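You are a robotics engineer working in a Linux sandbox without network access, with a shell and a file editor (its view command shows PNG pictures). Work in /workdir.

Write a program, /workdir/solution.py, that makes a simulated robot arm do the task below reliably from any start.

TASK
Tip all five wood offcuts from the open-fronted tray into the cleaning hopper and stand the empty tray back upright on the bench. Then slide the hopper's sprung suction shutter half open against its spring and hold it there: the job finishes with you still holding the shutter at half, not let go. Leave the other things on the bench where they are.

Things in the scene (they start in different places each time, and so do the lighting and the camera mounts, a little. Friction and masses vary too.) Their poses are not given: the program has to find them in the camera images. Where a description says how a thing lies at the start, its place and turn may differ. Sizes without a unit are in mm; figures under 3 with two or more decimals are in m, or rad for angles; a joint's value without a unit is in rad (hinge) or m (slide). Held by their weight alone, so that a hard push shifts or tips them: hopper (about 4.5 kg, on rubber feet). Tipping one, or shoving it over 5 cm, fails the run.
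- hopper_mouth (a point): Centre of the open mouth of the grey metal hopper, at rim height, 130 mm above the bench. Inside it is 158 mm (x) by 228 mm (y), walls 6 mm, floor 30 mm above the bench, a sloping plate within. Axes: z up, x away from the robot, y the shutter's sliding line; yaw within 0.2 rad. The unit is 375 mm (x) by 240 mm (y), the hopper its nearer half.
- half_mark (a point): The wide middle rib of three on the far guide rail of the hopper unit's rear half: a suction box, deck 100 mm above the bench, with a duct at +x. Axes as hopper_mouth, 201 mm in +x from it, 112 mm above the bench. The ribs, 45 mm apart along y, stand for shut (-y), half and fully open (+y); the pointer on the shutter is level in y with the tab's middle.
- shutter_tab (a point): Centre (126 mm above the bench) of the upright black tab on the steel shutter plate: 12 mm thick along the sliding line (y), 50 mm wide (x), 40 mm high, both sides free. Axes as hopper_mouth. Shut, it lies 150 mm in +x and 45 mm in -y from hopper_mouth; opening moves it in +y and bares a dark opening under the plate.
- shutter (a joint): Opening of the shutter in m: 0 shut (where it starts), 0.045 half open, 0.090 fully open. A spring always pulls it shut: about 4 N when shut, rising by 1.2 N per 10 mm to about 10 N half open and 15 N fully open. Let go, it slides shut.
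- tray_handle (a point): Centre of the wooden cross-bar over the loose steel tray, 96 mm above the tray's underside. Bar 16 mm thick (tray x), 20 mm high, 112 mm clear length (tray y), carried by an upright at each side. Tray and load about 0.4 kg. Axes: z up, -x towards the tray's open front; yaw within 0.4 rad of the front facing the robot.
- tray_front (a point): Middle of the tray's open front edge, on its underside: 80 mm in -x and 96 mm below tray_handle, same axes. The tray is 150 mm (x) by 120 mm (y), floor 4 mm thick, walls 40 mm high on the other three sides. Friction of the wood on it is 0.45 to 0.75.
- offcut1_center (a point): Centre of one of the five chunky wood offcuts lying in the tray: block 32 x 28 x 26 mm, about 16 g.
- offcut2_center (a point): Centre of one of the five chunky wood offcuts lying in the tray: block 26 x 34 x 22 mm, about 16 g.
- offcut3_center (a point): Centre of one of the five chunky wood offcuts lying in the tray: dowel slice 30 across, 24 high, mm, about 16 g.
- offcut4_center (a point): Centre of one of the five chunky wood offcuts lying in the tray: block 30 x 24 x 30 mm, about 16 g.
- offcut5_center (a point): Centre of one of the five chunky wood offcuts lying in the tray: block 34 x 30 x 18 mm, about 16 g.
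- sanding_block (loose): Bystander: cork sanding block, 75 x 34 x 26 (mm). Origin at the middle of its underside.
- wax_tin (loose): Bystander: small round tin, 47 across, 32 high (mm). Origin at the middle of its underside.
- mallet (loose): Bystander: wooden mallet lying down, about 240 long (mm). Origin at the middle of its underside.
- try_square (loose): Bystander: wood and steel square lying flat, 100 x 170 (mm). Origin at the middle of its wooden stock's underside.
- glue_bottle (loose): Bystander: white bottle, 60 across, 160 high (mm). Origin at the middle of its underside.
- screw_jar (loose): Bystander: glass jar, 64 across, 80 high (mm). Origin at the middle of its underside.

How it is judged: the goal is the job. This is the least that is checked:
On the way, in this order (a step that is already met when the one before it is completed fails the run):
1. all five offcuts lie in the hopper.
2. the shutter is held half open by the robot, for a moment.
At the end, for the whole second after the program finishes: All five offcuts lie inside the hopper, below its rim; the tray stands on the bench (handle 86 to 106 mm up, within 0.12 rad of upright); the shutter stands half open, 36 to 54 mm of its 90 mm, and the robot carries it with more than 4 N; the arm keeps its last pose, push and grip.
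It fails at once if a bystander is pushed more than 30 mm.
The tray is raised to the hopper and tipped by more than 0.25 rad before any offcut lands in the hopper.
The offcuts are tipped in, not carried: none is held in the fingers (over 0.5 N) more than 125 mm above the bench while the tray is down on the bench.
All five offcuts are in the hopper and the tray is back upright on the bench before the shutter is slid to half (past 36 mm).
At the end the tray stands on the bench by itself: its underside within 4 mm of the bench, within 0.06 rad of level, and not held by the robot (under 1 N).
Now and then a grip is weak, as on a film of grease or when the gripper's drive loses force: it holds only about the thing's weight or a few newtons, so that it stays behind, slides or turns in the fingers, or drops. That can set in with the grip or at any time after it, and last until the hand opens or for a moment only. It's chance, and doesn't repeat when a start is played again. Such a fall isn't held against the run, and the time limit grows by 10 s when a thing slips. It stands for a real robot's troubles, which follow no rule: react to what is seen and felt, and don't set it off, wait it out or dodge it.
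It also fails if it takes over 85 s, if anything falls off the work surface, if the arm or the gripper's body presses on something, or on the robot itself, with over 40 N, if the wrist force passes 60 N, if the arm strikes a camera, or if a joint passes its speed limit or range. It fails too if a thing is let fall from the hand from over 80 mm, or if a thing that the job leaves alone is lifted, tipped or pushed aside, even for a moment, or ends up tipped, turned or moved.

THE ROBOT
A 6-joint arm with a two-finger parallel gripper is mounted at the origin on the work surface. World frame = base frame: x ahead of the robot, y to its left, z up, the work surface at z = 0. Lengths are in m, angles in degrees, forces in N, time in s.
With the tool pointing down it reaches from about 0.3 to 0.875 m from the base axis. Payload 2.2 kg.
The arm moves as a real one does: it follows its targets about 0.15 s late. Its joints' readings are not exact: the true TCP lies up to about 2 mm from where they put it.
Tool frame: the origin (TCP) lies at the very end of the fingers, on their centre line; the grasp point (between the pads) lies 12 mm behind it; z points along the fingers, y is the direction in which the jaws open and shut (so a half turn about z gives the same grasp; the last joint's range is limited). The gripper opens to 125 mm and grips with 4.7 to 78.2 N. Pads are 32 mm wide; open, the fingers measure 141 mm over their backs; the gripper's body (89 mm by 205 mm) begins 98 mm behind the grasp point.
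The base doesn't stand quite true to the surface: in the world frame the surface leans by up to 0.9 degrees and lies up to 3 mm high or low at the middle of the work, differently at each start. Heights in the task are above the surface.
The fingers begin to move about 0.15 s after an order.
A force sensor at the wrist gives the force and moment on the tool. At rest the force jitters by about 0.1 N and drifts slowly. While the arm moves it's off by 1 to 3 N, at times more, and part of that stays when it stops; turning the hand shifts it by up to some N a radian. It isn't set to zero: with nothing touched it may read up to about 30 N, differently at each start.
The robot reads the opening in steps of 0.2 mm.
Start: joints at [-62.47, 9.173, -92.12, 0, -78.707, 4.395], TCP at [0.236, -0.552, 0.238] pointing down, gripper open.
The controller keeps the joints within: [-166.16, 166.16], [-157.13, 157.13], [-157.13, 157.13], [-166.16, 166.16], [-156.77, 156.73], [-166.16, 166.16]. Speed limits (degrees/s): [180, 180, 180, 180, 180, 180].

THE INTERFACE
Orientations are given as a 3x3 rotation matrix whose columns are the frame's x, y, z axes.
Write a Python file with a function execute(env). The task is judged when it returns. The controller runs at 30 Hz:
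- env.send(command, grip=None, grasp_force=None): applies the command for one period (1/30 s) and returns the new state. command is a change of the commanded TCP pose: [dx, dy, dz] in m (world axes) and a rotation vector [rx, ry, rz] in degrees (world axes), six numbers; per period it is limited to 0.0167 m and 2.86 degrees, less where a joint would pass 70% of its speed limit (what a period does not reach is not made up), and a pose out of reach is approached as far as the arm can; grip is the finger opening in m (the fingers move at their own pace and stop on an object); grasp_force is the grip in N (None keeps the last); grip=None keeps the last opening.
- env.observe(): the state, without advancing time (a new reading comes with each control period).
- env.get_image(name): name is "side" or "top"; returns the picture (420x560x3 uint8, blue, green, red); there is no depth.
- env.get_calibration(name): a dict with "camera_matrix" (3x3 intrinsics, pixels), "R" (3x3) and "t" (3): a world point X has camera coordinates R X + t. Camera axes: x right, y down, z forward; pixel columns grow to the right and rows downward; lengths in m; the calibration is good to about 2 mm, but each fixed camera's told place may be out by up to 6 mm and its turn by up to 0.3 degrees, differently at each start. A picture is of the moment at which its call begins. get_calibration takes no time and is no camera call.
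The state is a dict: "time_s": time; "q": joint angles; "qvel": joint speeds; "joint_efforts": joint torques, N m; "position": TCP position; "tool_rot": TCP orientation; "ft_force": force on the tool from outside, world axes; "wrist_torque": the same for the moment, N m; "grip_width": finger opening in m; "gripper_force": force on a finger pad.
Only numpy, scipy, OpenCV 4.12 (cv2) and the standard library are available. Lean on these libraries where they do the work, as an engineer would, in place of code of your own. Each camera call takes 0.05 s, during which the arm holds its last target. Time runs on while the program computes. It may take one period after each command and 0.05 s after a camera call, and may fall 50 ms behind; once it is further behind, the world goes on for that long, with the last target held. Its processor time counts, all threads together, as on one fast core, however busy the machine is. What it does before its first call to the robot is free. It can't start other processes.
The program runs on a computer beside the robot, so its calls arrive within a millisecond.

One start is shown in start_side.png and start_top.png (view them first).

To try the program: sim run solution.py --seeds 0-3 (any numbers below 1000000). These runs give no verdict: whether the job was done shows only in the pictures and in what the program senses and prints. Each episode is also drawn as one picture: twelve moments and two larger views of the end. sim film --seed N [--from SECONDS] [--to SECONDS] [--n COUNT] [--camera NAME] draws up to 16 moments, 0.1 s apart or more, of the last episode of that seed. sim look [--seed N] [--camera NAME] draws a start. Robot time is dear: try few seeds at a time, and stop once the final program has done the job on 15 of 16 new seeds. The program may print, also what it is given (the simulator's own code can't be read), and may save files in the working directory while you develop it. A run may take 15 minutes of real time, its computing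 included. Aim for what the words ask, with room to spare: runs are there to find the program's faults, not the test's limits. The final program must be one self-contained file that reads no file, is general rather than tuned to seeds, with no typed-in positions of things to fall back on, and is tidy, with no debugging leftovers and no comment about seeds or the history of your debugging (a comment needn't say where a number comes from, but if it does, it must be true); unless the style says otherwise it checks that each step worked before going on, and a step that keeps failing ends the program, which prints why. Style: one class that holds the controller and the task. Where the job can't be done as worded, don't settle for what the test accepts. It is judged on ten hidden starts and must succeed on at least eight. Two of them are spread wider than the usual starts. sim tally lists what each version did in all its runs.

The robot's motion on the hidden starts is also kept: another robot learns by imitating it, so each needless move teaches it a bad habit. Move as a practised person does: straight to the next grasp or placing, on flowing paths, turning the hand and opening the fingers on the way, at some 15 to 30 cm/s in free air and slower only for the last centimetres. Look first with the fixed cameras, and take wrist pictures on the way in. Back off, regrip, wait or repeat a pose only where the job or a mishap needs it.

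View /workdir/start_side.png

View /workdir/start_top.png

```bash
cd /workdir; ls -la; sim --help; sim run --help; sim look --help; sim film --help; nproc; python3 -V
```

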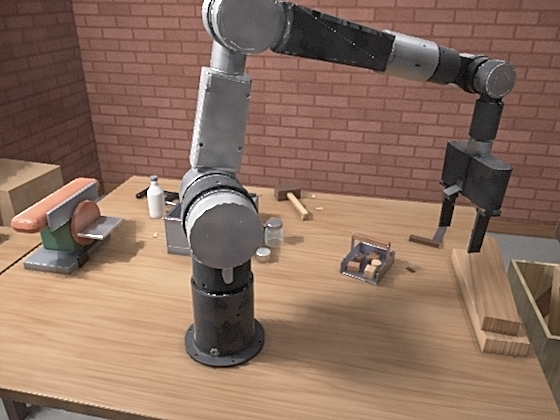

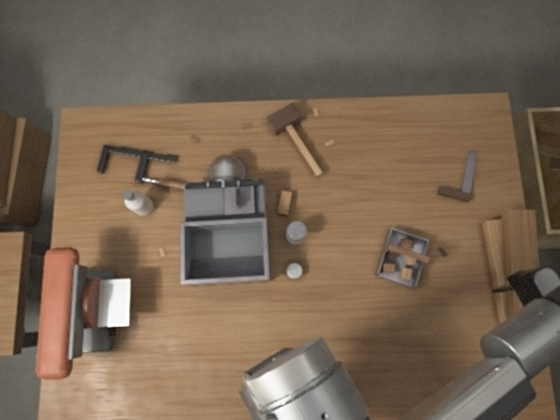

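```text
total 660
drwxr-xr-x  3 agent agent   4096 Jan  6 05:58 .
drwxr-xr-x 23 root  root    4096 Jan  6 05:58 ..
drwxr-xr-x  2 agent agent   4096 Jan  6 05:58 pics
-rw-r--r--  1 agent agent 353571 Jan  1  1970 start_side.png
-rw-r--r--  1 agent agent 305266 Jan  1  1970 start_top.png
usage: sim [-h] {run,look,film,tally} ...

positional arguments:
  {run,look,film,tally}

options:
  -h, --help            show this help message and exit
usage: sim run [-h] [--seeds SEEDS] [--film] program

positional arguments:
  program

options:
  -h, --help     show this help message and exit
  --seeds SEEDS
  --film
usage: sim look [-h] [--seed SEED] [--camera CAMERA]

options:
  -h, --help       show this help message and exit
  --seed SEED
  --camera CAMERA
usage: sim film [-h] [--seed SEED] [--from START] [--to STOP] [--n N]
                [--camera CAMERA]

options:
  -h, --help       show this help message and exit
  --seed SEED
  --from START
  --to STOP
  --n N
  --camera CAMERA
4
Python 3.13.15
```

```bash
cd /workdir; ls pics; sim look --seed 1; sim look --seed 2 --camera top; ls pics; mkdir -p dev; cat > dev/grab.py <<'E'
import numpy as np, cv2, pickle, time, os
def execute(env):
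    s=env.observe()
    d={'state':s}
    for n in ('top','side'):
        d[n]=[env.get_image(n) for _ in range(3)]
        d[n+'_cal']=env.get_calibration(n)
    print(s); print(d['top_cal']); print(d['side_cal'])
    k=0
    while os.path.exists(f'/workdir/dev/s{k}.pkl'): k+=1
    pickle.dump(d,open(f'/workdir/dev/s{k}.pkl','wb'))
    print('saved',k)
E
sim run dev/grab.py --seeds 0; ls dev pics
```

```text
picture: /workdir/pics/look_1.png
picture: /workdir/pics/look_2.png
look_1.png
look_2.png
seed 0: ran (1.6 s)
  peaks (forces smoothed over 0.04 s; joint_speed as a share of its limit): {'wrist_N': 0.14, 'joint_speed': 0.0}
  printed:
    {'time_s': 0.0, 'q': array([-62.46488325,   9.17419133, -92.71015065,   0.13965882,
           -78.71451959,   4.39197886]), 'qvel': array([ 0.07583808, -0.02134625, -0.16493222, -0.05897214, -0.13935837,
            0.01184972]), 'joint_efforts': array([-1.93636645e-01, -4.37123696e+01,  3.02574877e+01, -1.85072743e+00,
           -1.05591982e-01,  6.67029935e-03]), 'position': array([ 0.23422441, -0.5466297 ,  0.23285982]), 'tool_rot': array([[ 0.392565  , -0.91972027, -0.00271195],
           [-0.91966313, -0.39257119,  0.01037252],
           [-0.01060445, -0.00157781, -0.99994253]]), 'ft_force': array([  3.7797292 ,   7.31012802, -12.24736577]), 'wrist_torque': array([ 0.22896674, -0.01303222,  0.06384283]), 'gripper_force': 0.0, 'grip_width': 0.12509499999999998}
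    {'camera_matrix': array([[448.88727207,   0.        , 286.18829155],
           [  0.        , 448.88727207, 209.21366775],
           [  0.        ,   0.        ,   1.        ]]), 'R': array([[ 0.0212105 , -0.99976345, -0.00481302],
           [-0.9789321 , -0.01979019, -0.20322472],
           [ 0.2030814 ,  0.00902211, -0.97912029]]), 't': array([-0.02095611,  0.55413012,  1.31013898])}
    {'camera_matrix': array([[454.97390949,   0.        , 277.96225934],
           [  0.        , 454.97390949, 205.13553395],
           [  0.        ,   0.        ,   1.        ]]), 'R': array([[ 0.19630571, -0.98035628, -0.0191216 ],
           [-0.43604404, -0.06981317, -0.89721331],
           [ 0.87825376,  0.18446595, -0.44118323]]), 't': array([-0.1163497 ,  0.32460225,  1.17090006])}
    saved 0
1 run
dev:
grab.py
s0.pkl

pics:
look_1.png
look_2.png
```

View /workdir/pics/look_1.png

View /workdir/pics/look_2.png

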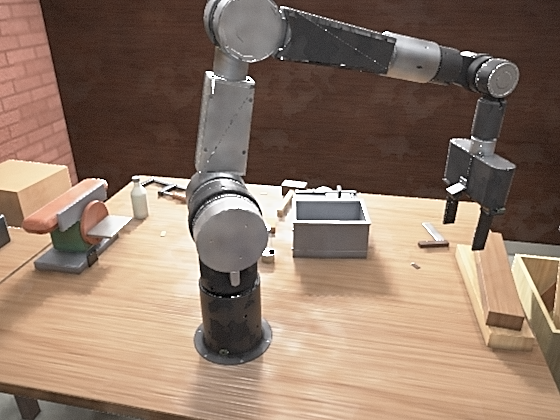

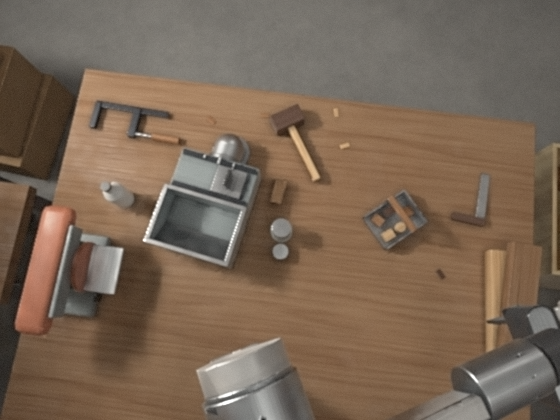

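```bash
cd /workdir; sed -i 's/^    print(s).*$//' dev/grab.py; sim run dev/grab.py --seeds 1-15 | grep -E "seed|saved" | paste - -; cat > dev/mont.py <<'E'
import pickle,cv2,numpy as np
for n in ('top','side'):
    ims=[pickle.load(open(f'dev/s{k}.pkl','rb'))[n][0] for k in range(16)]
    cv2.imwrite(f'dev/m_{n}.png',np.vstack([np.hstack(ims[i*4:i*4+4]) for i in range(4)]))
E
python3 dev/mont.py
```

```text
seed 1: ran (1.6 s)	    saved 2
seed 2: ran (1.6 s)	    saved 1
seed 3: ran (1.6 s)	    saved 3
seed 4: ran (1.6 s)	    saved 4
seed 5: ran (1.6 s)	    saved 5
seed 6: ran (1.6 s)	    saved 6
seed 7: ran (1.6 s)	    saved 7
seed 8: ran (1.6 s)	    saved 8
seed 9: ran (1.6 s)	    saved 9
seed 10: ran (1.6 s)	    saved 10
seed 11: ran (1.6 s)	    saved 11
seed 12: ran (1.6 s)	    saved 12
seed 13: ran (1.6 s)	    saved 13
seed 14: ran (1.6 s)	    saved 14
seed 15: ran (1.6 s)	    saved 15
```

View /workdir/dev/m_top.png

View /workdir/dev/m_side.png

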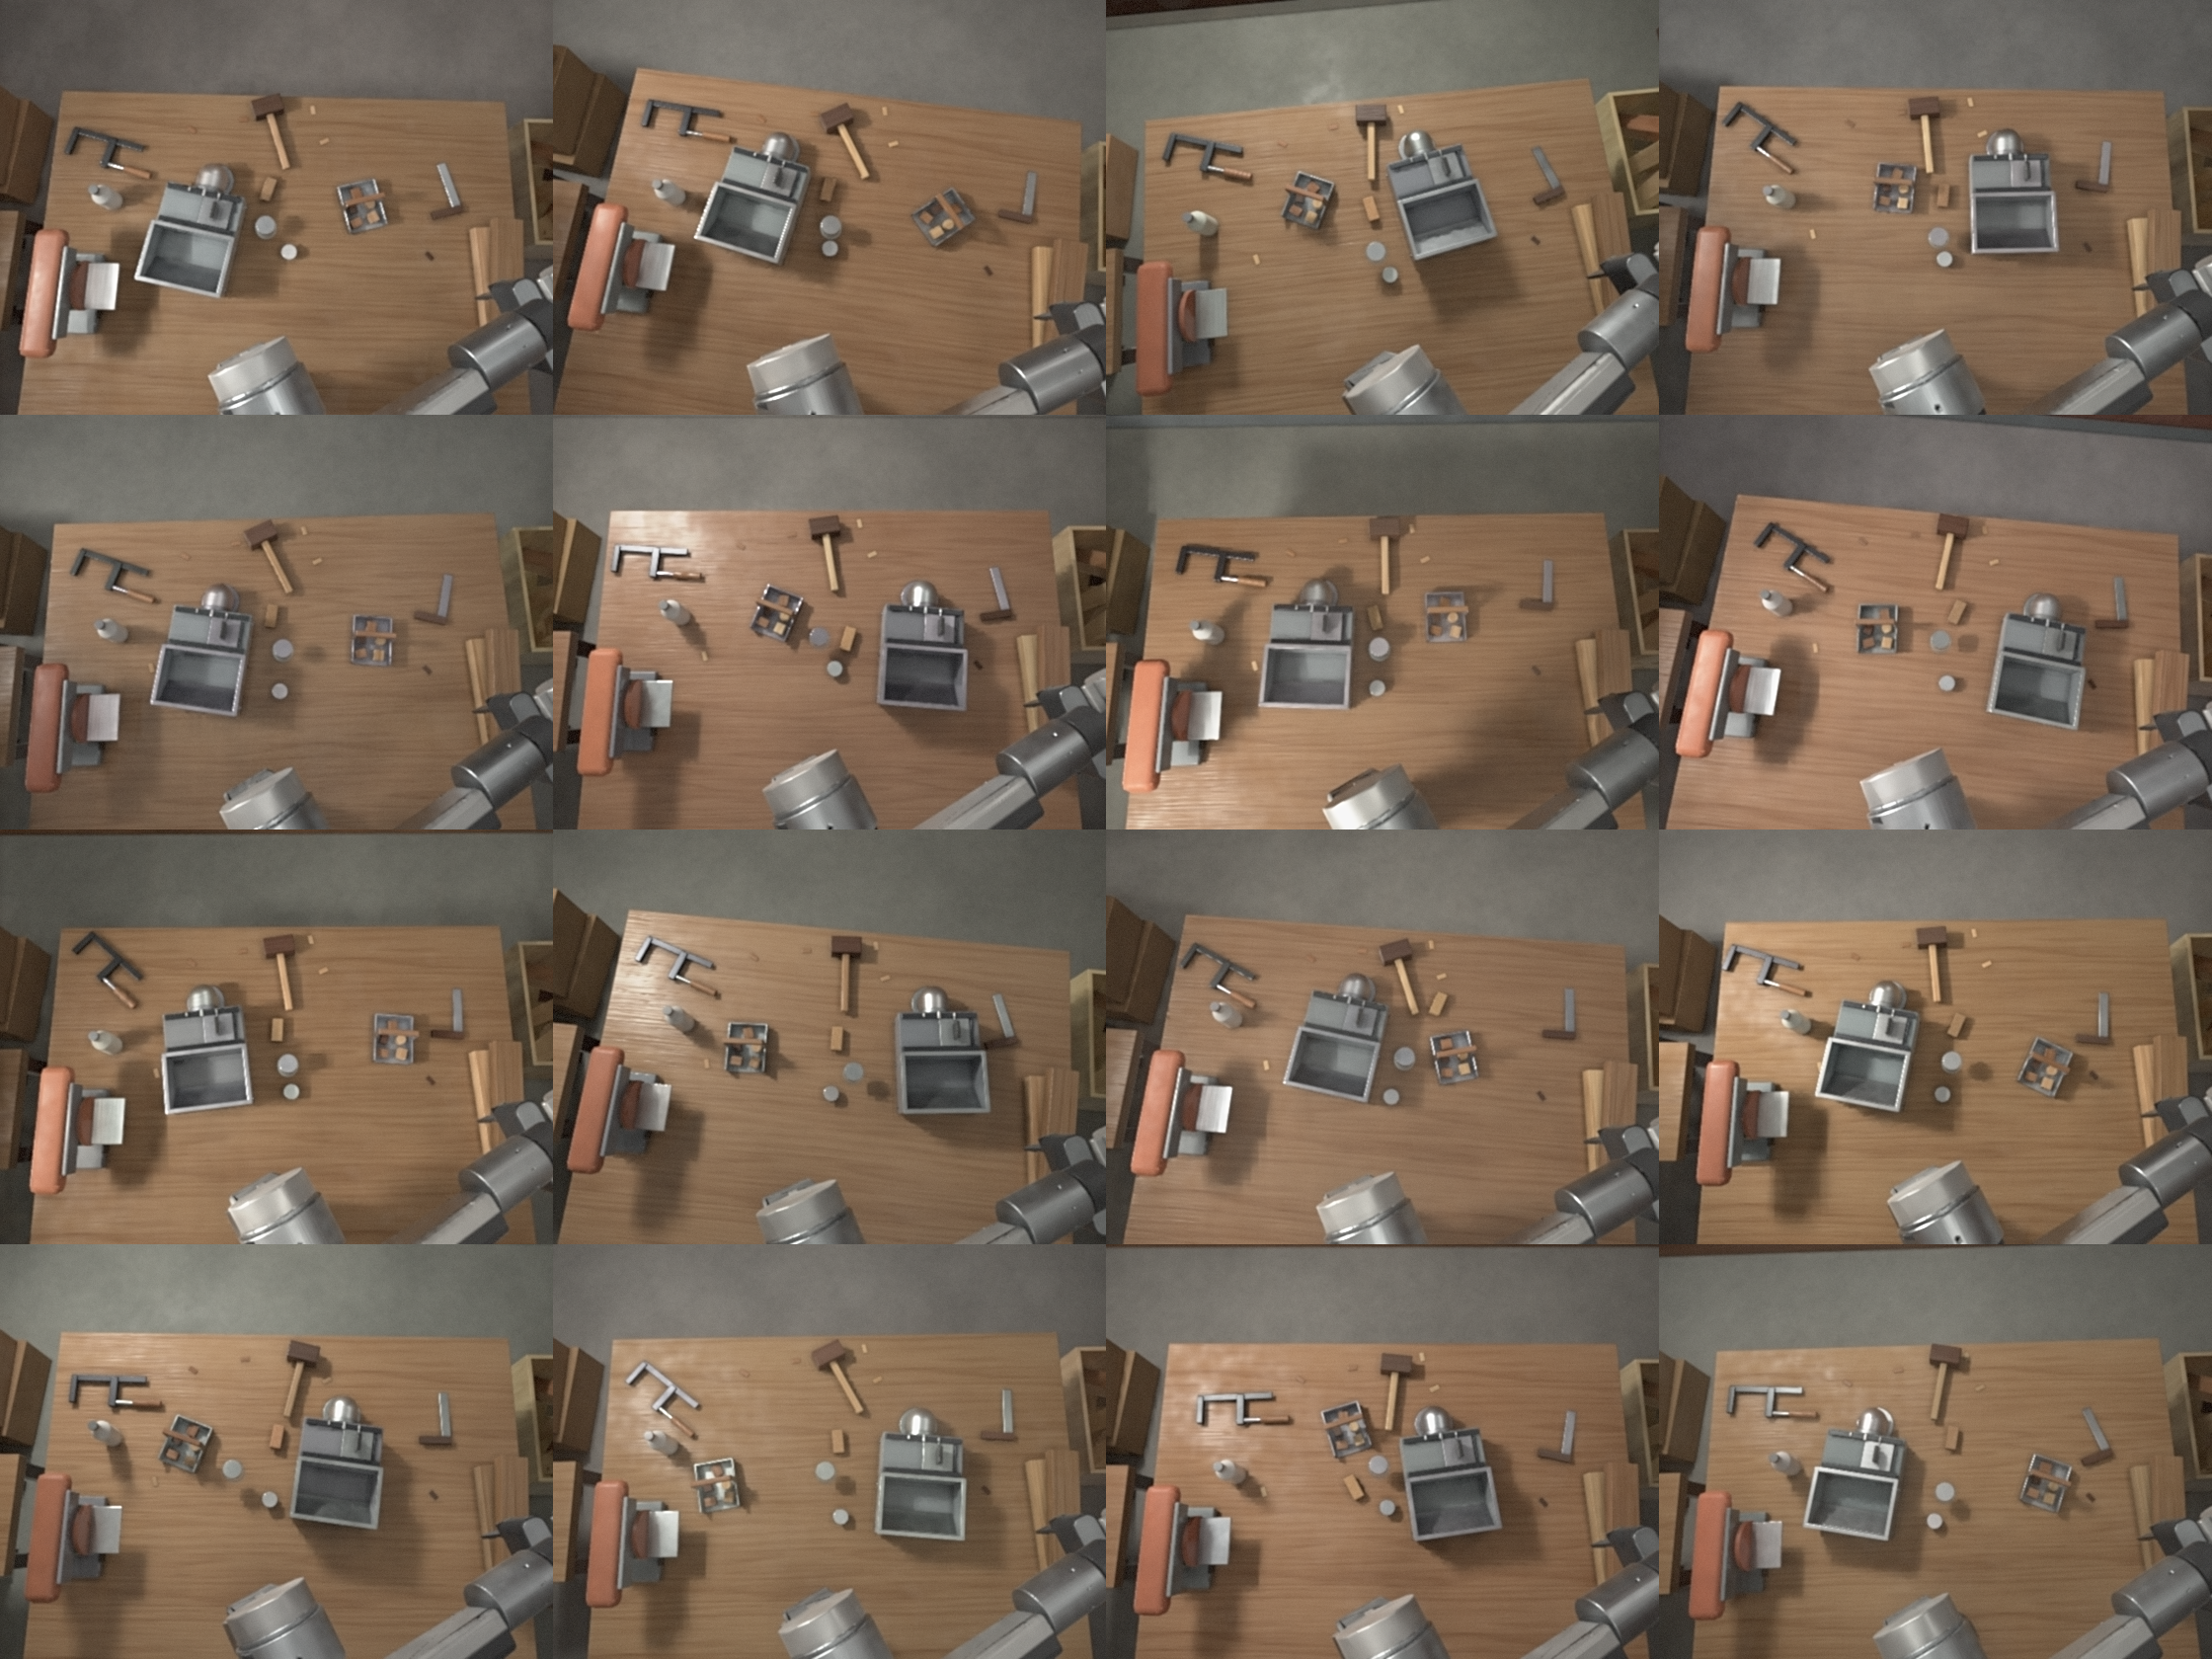

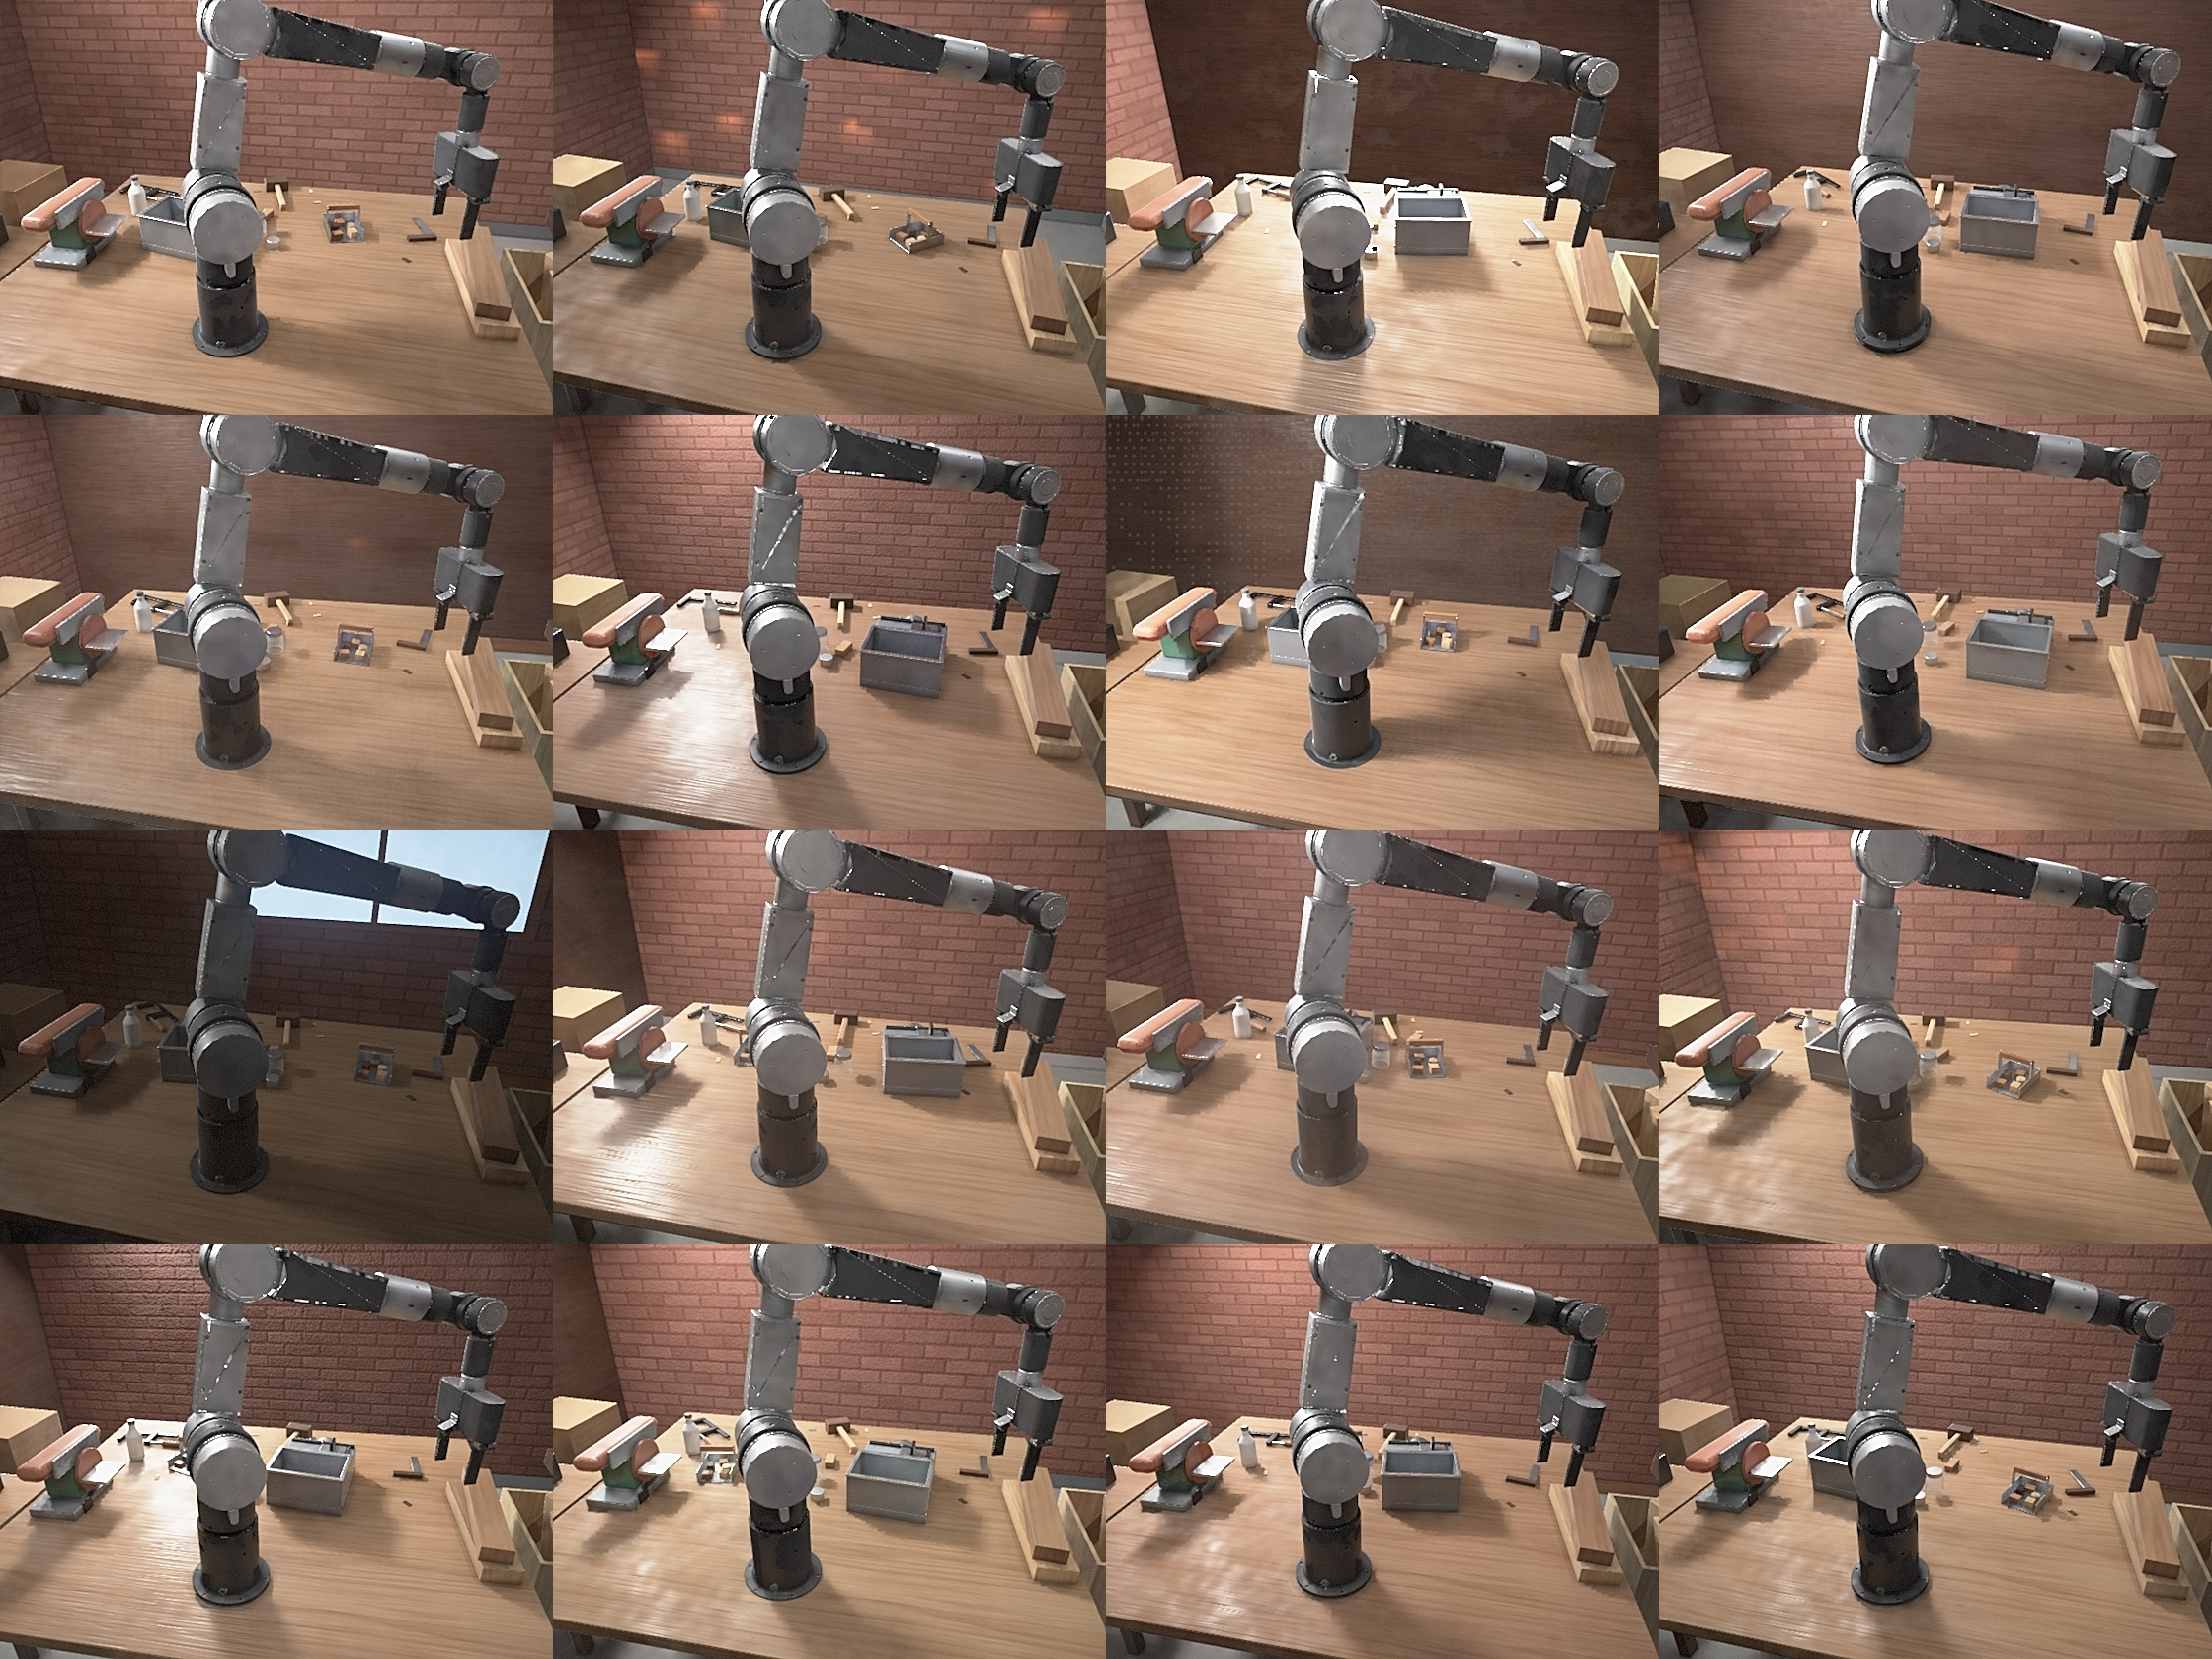

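```bash
cd /workdir; cat > dev/zoom.py <<'E'
import pickle,cv2,numpy as np
def L(k): return pickle.load(open(f'dev/s{k}.pkl','rb'))
def z(k,n,cx,cy,r=70,f=5):
    im=np.mean(L(k)[n],0).astype(np.uint8)
    return cv2.resize(im[cy-r:cy+r,cx-r:cx+r],None,fx=f,fy=f,interpolation=cv2.INTER_CUBIC)
a=np.hstack([z(0,'top',195,235,80,4),z(3,'top',360,195,80,4),z(13,'top',372,220,80,4)])
b=np.hstack([z(0,'top',366,208,40,8),z(3,'top',240,190,40,8),z(13,'top',166,244,40,8)])
c=np.hstack([z(0,'side',346,225,40,8),z(3,'side',345,220,64,5),z(11,'side',360,245,40,8)])
cv2.imwrite('dev/z.png',np.vstack([a,b,c]))
for k in range(16):
    d=L(k);c=d['top_cal'];print(k,(-c['R'].T@c['t']).round(3),c['camera_matrix'][0].round(1), np.std(d['top'][0].astype(float)-d['top'][1]).round(1),d['state']['position'].round(4),d['state']['q'].round(2))
E
python3 dev/zoom.py
```

View /workdir/dev/z.png

```text
0 [ 0.277 -0.022  1.395] [448.9   0.  286.2] 2.9 [ 0.2342 -0.5466  0.2329] [-62.46   9.17 -92.71   0.14 -78.71   4.39]
1 [ 0.27  -0.032  1.374] [448.9   0.  286.2] 2.9 [ 0.2367 -0.5512  0.2383] [-62.46   9.17 -92.12   0.14 -78.71   4.4 ]
2 [0.293 0.012 1.378] [448.9   0.  286.2] 2.9 [ 0.2339 -0.5464  0.2294] [-62.47   9.53 -92.69   0.13 -78.69   4.39]
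3 [ 0.282 -0.028  1.402] [448.9   0.  286.2] 3.0 [ 0.2341 -0.5462  0.2294] [-62.46   9.53 -92.69   0.14 -78.71   4.39]
4 [ 0.305 -0.015  1.404] [448.9   0.  286.2] 2.9 [ 0.234  -0.5464  0.2294] [-62.47   9.53 -92.69   0.13 -78.69   4.39]
5 [ 0.28  -0.029  1.405] [448.9   0.  286.2] 2.9 [ 0.2343 -0.5467  0.2328] [-62.46   9.17 -92.71   0.14 -78.7    4.39]
6 [ 0.286 -0.009  1.378] [448.9   0.  286.2] 3.0 [ 0.234  -0.5464  0.2294] [-62.47   9.52 -92.69   0.13 -78.69   4.4 ]
7 [ 0.251 -0.027  1.382] [448.9   0.  286.2] 2.9 [ 0.2367 -0.5512  0.2383] [-62.46   9.17 -92.13   0.15 -78.71   4.39]
8 [0.283 0.006 1.41 ] [448.9   0.  286.2] 3.0 [ 0.2341 -0.5467  0.2328] [-62.47   9.17 -92.71   0.13 -78.71   4.4 ]
9 [ 0.305 -0.008  1.393] [448.9   0.  286.2] 3.0 [ 0.2339 -0.5463  0.2294] [-62.47   9.53 -92.69   0.13 -78.71   4.4 ]
10 [ 0.286 -0.025  1.4  ] [448.9   0.  286.2] 2.9 [ 0.234  -0.5464  0.2294] [-62.47   9.53 -92.69   0.13 -78.69   4.39]
11 [ 0.279 -0.002  1.405] [448.9   0.  286.2] 2.9 [ 0.2342 -0.5467  0.2329] [-62.47   9.17 -92.71   0.14 -78.71   4.4 ]
12 [0.271 0.013 1.379] [448.9   0.  286.2] 2.9 [ 0.2343 -0.5468  0.2329] [-62.46   9.18 -92.71   0.14 -78.69   4.39]
13 [ 0.312 -0.005  1.406] [448.9   0.  286.2] 2.9 [ 0.2366 -0.5512  0.2383] [-62.47   9.17 -92.12   0.14 -78.71   4.39]
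14 [0.295 0.013 1.382] [448.9   0.  286.2] 2.9 [ 0.234  -0.5462  0.2293] [-62.47   9.53 -92.69   0.14 -78.71   4.39]
15 [ 0.302 -0.038  1.398] [448.9   0.  286.2] 2.9 [ 0.2341 -0.5463  0.2294] [-62.46   9.52 -92.69   0.14 -78.69   4.39]
```

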